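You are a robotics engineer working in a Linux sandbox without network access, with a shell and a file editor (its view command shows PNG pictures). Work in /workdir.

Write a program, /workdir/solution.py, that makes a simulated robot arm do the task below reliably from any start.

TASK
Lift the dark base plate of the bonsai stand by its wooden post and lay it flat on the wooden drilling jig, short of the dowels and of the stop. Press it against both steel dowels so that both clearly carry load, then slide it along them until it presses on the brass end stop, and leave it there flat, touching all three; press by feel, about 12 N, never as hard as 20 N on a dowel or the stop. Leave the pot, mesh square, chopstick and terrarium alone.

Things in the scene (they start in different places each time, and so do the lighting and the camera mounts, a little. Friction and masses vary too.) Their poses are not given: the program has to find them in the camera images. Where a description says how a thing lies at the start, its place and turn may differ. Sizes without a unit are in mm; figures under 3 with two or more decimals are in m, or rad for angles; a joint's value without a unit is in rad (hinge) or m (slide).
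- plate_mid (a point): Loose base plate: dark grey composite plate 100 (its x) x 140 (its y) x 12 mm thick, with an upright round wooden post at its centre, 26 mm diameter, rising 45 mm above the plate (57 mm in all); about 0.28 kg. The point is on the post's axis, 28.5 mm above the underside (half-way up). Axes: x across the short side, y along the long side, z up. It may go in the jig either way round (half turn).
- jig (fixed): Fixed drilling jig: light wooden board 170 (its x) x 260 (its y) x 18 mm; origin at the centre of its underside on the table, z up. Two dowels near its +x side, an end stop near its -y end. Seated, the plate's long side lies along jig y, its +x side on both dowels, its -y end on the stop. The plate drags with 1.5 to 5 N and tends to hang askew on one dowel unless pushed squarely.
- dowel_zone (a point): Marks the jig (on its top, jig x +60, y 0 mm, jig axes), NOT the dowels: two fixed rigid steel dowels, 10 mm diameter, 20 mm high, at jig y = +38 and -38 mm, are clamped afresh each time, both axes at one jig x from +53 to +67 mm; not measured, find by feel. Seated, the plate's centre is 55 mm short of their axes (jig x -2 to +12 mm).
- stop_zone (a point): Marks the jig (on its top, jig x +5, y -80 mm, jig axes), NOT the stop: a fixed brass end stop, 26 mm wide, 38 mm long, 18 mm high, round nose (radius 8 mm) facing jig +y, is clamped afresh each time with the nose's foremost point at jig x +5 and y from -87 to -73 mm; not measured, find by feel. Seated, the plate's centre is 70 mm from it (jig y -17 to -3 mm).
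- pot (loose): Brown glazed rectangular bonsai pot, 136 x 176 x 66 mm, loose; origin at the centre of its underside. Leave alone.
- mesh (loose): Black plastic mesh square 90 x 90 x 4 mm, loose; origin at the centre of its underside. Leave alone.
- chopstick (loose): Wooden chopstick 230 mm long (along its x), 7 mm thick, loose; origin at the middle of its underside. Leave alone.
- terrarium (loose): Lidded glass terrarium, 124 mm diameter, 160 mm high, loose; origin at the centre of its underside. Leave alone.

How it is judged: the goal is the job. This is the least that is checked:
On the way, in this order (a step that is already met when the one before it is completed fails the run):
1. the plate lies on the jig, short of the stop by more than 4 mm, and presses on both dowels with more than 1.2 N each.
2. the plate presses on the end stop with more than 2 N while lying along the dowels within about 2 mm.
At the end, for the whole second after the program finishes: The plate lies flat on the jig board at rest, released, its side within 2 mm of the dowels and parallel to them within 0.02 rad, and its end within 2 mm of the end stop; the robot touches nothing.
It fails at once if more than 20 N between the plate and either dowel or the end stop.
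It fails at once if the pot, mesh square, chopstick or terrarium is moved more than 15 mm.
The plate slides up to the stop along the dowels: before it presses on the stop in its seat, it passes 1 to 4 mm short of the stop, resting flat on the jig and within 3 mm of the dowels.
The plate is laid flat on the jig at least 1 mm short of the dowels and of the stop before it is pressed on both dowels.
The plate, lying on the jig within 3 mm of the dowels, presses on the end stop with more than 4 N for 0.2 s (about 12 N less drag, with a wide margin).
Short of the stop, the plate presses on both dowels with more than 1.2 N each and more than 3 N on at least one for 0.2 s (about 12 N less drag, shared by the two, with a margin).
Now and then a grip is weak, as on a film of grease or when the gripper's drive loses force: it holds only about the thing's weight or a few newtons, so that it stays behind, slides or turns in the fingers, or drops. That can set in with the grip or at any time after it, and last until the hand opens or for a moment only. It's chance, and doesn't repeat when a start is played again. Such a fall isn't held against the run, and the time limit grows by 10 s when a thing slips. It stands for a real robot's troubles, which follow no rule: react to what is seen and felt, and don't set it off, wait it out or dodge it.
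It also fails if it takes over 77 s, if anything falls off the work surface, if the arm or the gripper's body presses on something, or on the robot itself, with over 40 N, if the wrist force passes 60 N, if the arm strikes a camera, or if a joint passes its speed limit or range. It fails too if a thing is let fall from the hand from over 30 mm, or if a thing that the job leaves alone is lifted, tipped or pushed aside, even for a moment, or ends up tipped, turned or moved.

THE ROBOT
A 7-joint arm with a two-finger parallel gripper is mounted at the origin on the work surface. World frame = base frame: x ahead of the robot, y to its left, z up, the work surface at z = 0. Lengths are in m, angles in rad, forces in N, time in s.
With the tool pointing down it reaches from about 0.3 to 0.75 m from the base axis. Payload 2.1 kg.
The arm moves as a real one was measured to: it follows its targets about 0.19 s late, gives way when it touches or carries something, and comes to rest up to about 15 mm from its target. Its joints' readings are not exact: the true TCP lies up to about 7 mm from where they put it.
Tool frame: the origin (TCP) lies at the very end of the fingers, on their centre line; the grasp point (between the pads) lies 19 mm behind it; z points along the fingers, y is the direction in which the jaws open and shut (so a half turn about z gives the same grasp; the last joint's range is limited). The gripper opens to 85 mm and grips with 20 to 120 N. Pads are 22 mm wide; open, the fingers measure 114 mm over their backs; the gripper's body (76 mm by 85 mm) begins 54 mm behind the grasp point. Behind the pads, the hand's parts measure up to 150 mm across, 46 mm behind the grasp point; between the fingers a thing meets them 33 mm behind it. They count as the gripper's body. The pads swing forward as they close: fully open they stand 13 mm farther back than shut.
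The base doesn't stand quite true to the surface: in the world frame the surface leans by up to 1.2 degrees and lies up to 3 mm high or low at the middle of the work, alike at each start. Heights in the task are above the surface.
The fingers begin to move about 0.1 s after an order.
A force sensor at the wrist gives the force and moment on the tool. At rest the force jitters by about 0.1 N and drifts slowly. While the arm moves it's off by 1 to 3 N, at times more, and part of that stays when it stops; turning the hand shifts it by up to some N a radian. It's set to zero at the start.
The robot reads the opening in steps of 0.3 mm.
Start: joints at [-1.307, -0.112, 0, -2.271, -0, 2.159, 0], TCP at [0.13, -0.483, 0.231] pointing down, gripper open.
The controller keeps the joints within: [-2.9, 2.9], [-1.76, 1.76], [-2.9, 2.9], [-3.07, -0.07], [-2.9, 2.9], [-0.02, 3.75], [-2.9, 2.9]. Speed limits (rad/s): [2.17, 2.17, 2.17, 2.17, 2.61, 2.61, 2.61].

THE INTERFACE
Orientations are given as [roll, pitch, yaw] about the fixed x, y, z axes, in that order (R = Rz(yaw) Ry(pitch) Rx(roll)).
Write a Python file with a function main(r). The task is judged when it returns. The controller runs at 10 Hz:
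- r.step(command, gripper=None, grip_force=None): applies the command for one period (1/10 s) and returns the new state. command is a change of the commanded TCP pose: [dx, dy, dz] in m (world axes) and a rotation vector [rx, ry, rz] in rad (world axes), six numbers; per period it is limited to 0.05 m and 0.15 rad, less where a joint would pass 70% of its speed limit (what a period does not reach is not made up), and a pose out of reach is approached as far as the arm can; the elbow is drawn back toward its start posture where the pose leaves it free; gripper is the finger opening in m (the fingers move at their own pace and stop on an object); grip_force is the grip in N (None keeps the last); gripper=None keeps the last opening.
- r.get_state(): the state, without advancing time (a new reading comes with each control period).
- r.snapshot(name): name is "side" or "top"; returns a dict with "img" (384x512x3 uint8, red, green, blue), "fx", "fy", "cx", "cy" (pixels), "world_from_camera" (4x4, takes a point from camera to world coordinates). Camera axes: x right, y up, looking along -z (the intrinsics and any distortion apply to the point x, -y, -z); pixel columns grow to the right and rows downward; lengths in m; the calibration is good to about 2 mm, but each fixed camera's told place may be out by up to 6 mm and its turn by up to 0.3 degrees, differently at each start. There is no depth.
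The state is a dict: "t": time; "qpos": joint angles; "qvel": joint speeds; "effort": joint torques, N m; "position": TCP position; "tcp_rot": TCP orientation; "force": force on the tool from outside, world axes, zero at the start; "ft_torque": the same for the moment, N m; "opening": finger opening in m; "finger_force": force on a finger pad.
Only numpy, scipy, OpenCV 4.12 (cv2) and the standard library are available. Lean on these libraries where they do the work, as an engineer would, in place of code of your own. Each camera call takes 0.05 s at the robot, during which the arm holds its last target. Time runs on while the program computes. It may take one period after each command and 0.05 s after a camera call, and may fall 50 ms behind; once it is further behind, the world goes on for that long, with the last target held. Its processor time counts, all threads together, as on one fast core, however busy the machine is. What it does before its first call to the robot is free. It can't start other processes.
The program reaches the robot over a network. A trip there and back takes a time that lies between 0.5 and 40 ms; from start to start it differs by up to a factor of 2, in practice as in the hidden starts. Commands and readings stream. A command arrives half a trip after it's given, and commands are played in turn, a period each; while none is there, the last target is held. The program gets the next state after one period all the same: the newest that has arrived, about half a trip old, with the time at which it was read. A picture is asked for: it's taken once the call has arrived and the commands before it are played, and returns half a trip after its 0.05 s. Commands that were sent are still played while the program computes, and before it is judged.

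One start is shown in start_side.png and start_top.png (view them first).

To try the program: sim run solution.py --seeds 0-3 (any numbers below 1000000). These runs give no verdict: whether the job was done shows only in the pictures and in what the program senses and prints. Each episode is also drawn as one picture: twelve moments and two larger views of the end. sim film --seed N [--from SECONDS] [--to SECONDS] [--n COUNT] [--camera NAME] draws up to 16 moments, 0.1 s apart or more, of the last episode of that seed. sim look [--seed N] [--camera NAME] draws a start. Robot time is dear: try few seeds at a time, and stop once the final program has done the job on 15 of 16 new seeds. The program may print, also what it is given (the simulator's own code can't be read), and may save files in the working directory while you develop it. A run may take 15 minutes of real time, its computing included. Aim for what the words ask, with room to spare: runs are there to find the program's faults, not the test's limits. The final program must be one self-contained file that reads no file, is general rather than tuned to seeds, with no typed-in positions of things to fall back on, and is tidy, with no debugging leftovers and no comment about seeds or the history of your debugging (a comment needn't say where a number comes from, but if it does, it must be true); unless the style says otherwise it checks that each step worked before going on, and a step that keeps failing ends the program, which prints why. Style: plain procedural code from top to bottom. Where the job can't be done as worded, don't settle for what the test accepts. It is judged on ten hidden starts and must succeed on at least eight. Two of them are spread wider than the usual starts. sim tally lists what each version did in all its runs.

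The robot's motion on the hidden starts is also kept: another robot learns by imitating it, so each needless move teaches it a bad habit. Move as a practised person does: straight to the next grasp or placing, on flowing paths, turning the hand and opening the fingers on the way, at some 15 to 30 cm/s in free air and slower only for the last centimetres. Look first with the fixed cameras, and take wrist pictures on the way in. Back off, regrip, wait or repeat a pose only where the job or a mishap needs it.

View /workdir/start_side.png

View /workdir/start_top.png

```bash
cd /workdir; ls -la; sim --help; sim run --help; sim look --help; sim film --help; python3 -c "import cv2,scipy,numpy;print(cv2.__version__,scipy.__version__,numpy.__version__)"; nproc
```

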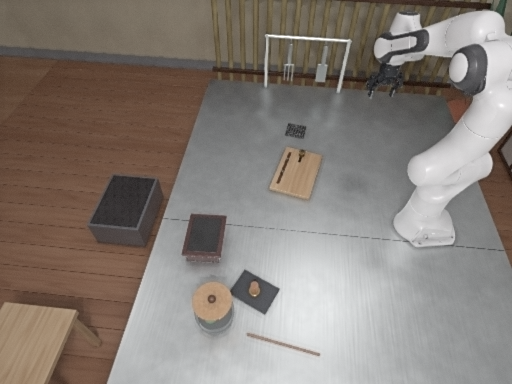

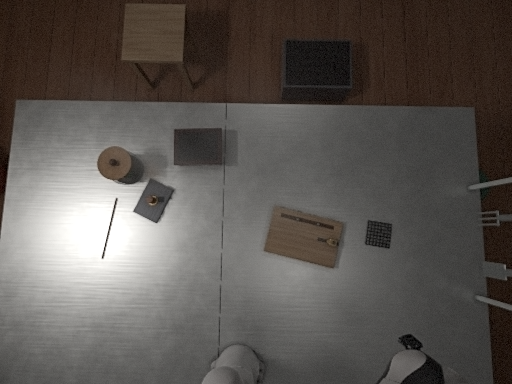

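```text
total 512
drwxr-xr-x  3 agent agent   4096 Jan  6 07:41 .
drwxr-xr-x 23 root  root    4096 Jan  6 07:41 ..
drwxr-xr-x  2 agent agent   4096 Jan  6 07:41 pics
-rw-r--r--  1 agent agent 246586 Jan  1  1970 start_side.png
-rw-r--r--  1 agent agent 261875 Jan  1  1970 start_top.png
usage: sim [-h] {run,look,film,tally} ...

positional arguments:
  {run,look,film,tally}

options:
  -h, --help            show this help message and exit
usage: sim run [-h] [--seeds SEEDS] [--film] program

positional arguments:
  program

options:
  -h, --help     show this help message and exit
  --seeds SEEDS
  --film
usage: sim look [-h] [--seed SEED] [--camera CAMERA]

options:
  -h, --help       show this help message and exit
  --seed SEED
  --camera CAMERA
usage: sim film [-h] [--seed SEED] [--from START] [--to STOP] [--n N]
                [--camera CAMERA]

options:
  -h, --help       show this help message and exit
  --seed SEED
  --from START
  --to STOP
  --n N
  --camera CAMERA
4.12.0 1.16.1 2.3.5
4
```

```bash
cd /workdir; for s in 1 2 3 4 5 6; do sim look --seed $s; done; ls -la pics; sim tally
```

```text
picture: /workdir/pics/look_1.png
picture: /workdir/pics/look_2.png
picture: /workdir/pics/look_3.png
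picture: /workdir/pics/look_4.png
picture: /workdir/pics/look_5.png
picture: /workdir/pics/look_6.png
total 1476
drwxr-xr-x 2 agent agent   4096 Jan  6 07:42 .
drwxr-xr-x 3 agent agent   4096 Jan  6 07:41 ..
-rw-r--r-- 1 agent agent 242291 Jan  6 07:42 look_1.png
-rw-r--r-- 1 agent agent 247293 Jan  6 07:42 look_2.png
-rw-r--r-- 1 agent agent 252445 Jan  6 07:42 look_3.png
-rw-r--r-- 1 agent agent 241794 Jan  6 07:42 look_4.png
-rw-r--r-- 1 agent agent 250264 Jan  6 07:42 look_5.png
-rw-r--r-- 1 agent agent 252589 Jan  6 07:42 look_6.png
no runs yet
```

```bash
cd /workdir; mkdir -p data; cat > cap.py <<'E'
import numpy as np, pickle, os, time
def main(r):
    s=r.get_state()
    d={'state':s,'top':r.snapshot('top'),'side':r.snapshot('side')}
    d['top2']=r.snapshot('top')
    n=len(os.listdir('/workdir/data'))
    pickle.dump(d,open('/workdir/data/c%03d_%d.pkl'%(n,time.time_ns()%100000),'wb'))
    if n==0:
        print(s)
    for c in ('top','side'):
        print({k:(np.round(v,4).tolist() if not isinstance(v,dict) else v) for k,v in d[c].items() if k!='img'})
E
time sim run cap.py --seeds 0-1; ls data pics
```

```text
seed 0: ran (1.48 s)
  peaks (forces smoothed over 0.04 s; joint_speed as a share of its limit): {'wrist_N': 0.07, 'joint_speed': 0.0}
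  printed:
    {'fx': 313.7919, 'fy': 313.7919, 'cx': 253.248, 'cy': 190.7341, 'world_from_camera': [[-0.0073, 0.9926, -0.121, 0.4664], [-1.0, -0.0077, -0.0025, -0.0714], [-0.0034, 0.1209, 0.9927, 1.1821], [0.0, 0.0, 0.0, 1.0]]}
    {'fx': 348.6129, 'fy': 348.6129, 'cx': 258.5064, 'cy': 192.5876, 'world_from_camera': [[-0.9958, 0.0727, -0.0548, 0.5285], [-0.0909, -0.7619, 0.6413, 0.8164], [0.0048, 0.6437, 0.7653, 1.1004], [0.0, 0.0, 0.0, 1.0]]}
seed 1: ran (1.48 s)
  peaks (forces smoothed over 0.04 s; joint_speed as a share of its limit): {'wrist_N': 0.07, 'joint_speed': 0.0}
  printed:
    {'t': 0.0, 'qpos': array([-1.30693965e+00, -1.12641990e-01,  9.80537587e-05, -2.27009107e+00,
           -8.63372973e-07,  2.15949241e+00, -1.23482584e-06]), 'qvel': array([-0.00143886,  0.00029447,  0.00154086,  0.00128498,  0.00086936,
            0.00143519,  0.00079831]), 'effort': array([-3.14535088e-01, -2.57750520e+01, -3.94538159e-01,  2.22926839e+01,
            6.07877857e-01,  2.39264351e+00,  1.99724813e-02]), 'position': array([ 0.13057777, -0.48316104,  0.23218357]), 'tcp_rot': array([ 3.14158091e+00, -2.04333344e-03, -1.30684048e+00]), 'force': array([0., 0., 0.]), 'ft_torque': array([ 0.00238786, -0.00546332,  0.00161638]), 'finger_force': 0.0, 'opening': 0.08534699999999999}
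    {'fx': 313.7919, 'fy': 313.7919, 'cx': 253.248, 'cy': 190.7341, 'world_from_camera': [[-0.0203, 0.9914, -0.1292, 0.4478], [-0.9998, -0.0212, -0.0048, -0.0612], [-0.0075, 0.1291, 0.9916, 1.2037], [0.0, 0.0, 0.0, 1.0]]}
    {'fx': 348.6129, 'fy': 348.6129, 'cx': 258.5064, 'cy': 192.5876, 'world_from_camera': [[-0.9982, 0.0273, -0.0527, 0.5275], [-0.0547, -0.7676, 0.6386, 0.831], [-0.0231, 0.6404, 0.7677, 1.1159], [0.0, 0.0, 0.0, 1.0]]}
2 run
data:
c000_74009.pkl
c001_21468.pkl

pics:
look_1.png
look_2.png
look_3.png
look_4.png
look_5.png
look_6.png

real	0m2.047s
user	0m0.021s
sys	0m0.008s
```

```bash
cd /workdir; rm data/*; cat > cap.py <<'E'
import numpy as np, pickle
def main(r):
    s=r.get_state()
    d={'state':s,'top':r.snapshot('top'),'side':r.snapshot('side')}
    d['top2']=r.snapshot('top')
    key='%.5f'%d['top']['world_from_camera'][0][3]
    pickle.dump(d,open('/workdir/data/%s.pkl'%key,'wb'))
    print('KEY',key)
E
sim run cap.py --seeds 0-23 > cap.log; python3 - <<'E'
import re,os
t=open('/workdir/cap.log').read()
for s,k in re.findall(r'seed (\d+):.*?KEY (\S+)',t,re.S): os.rename('/workdir/data/%s.pkl'%k,'/workdir/data/s%s.pkl'%s)
import pickle,cv2,numpy as np
for c in('top','side'):
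  for b in (0,12):
    ims=[pickle.load(open('/workdir/data/s%d.pkl'%s,'rb'))[c]['img'][:,:,::-1] for s in range(b,b+12)]
    cv2.imwrite('/workdir/pics/m_%s%d.png'%(c,b),np.vstack([np.hstack(ims[i:i+4]) for i in (0,4,8)]))
E
```

View /workdir/pics/m_top0.png

View /workdir/pics/m_side0.png

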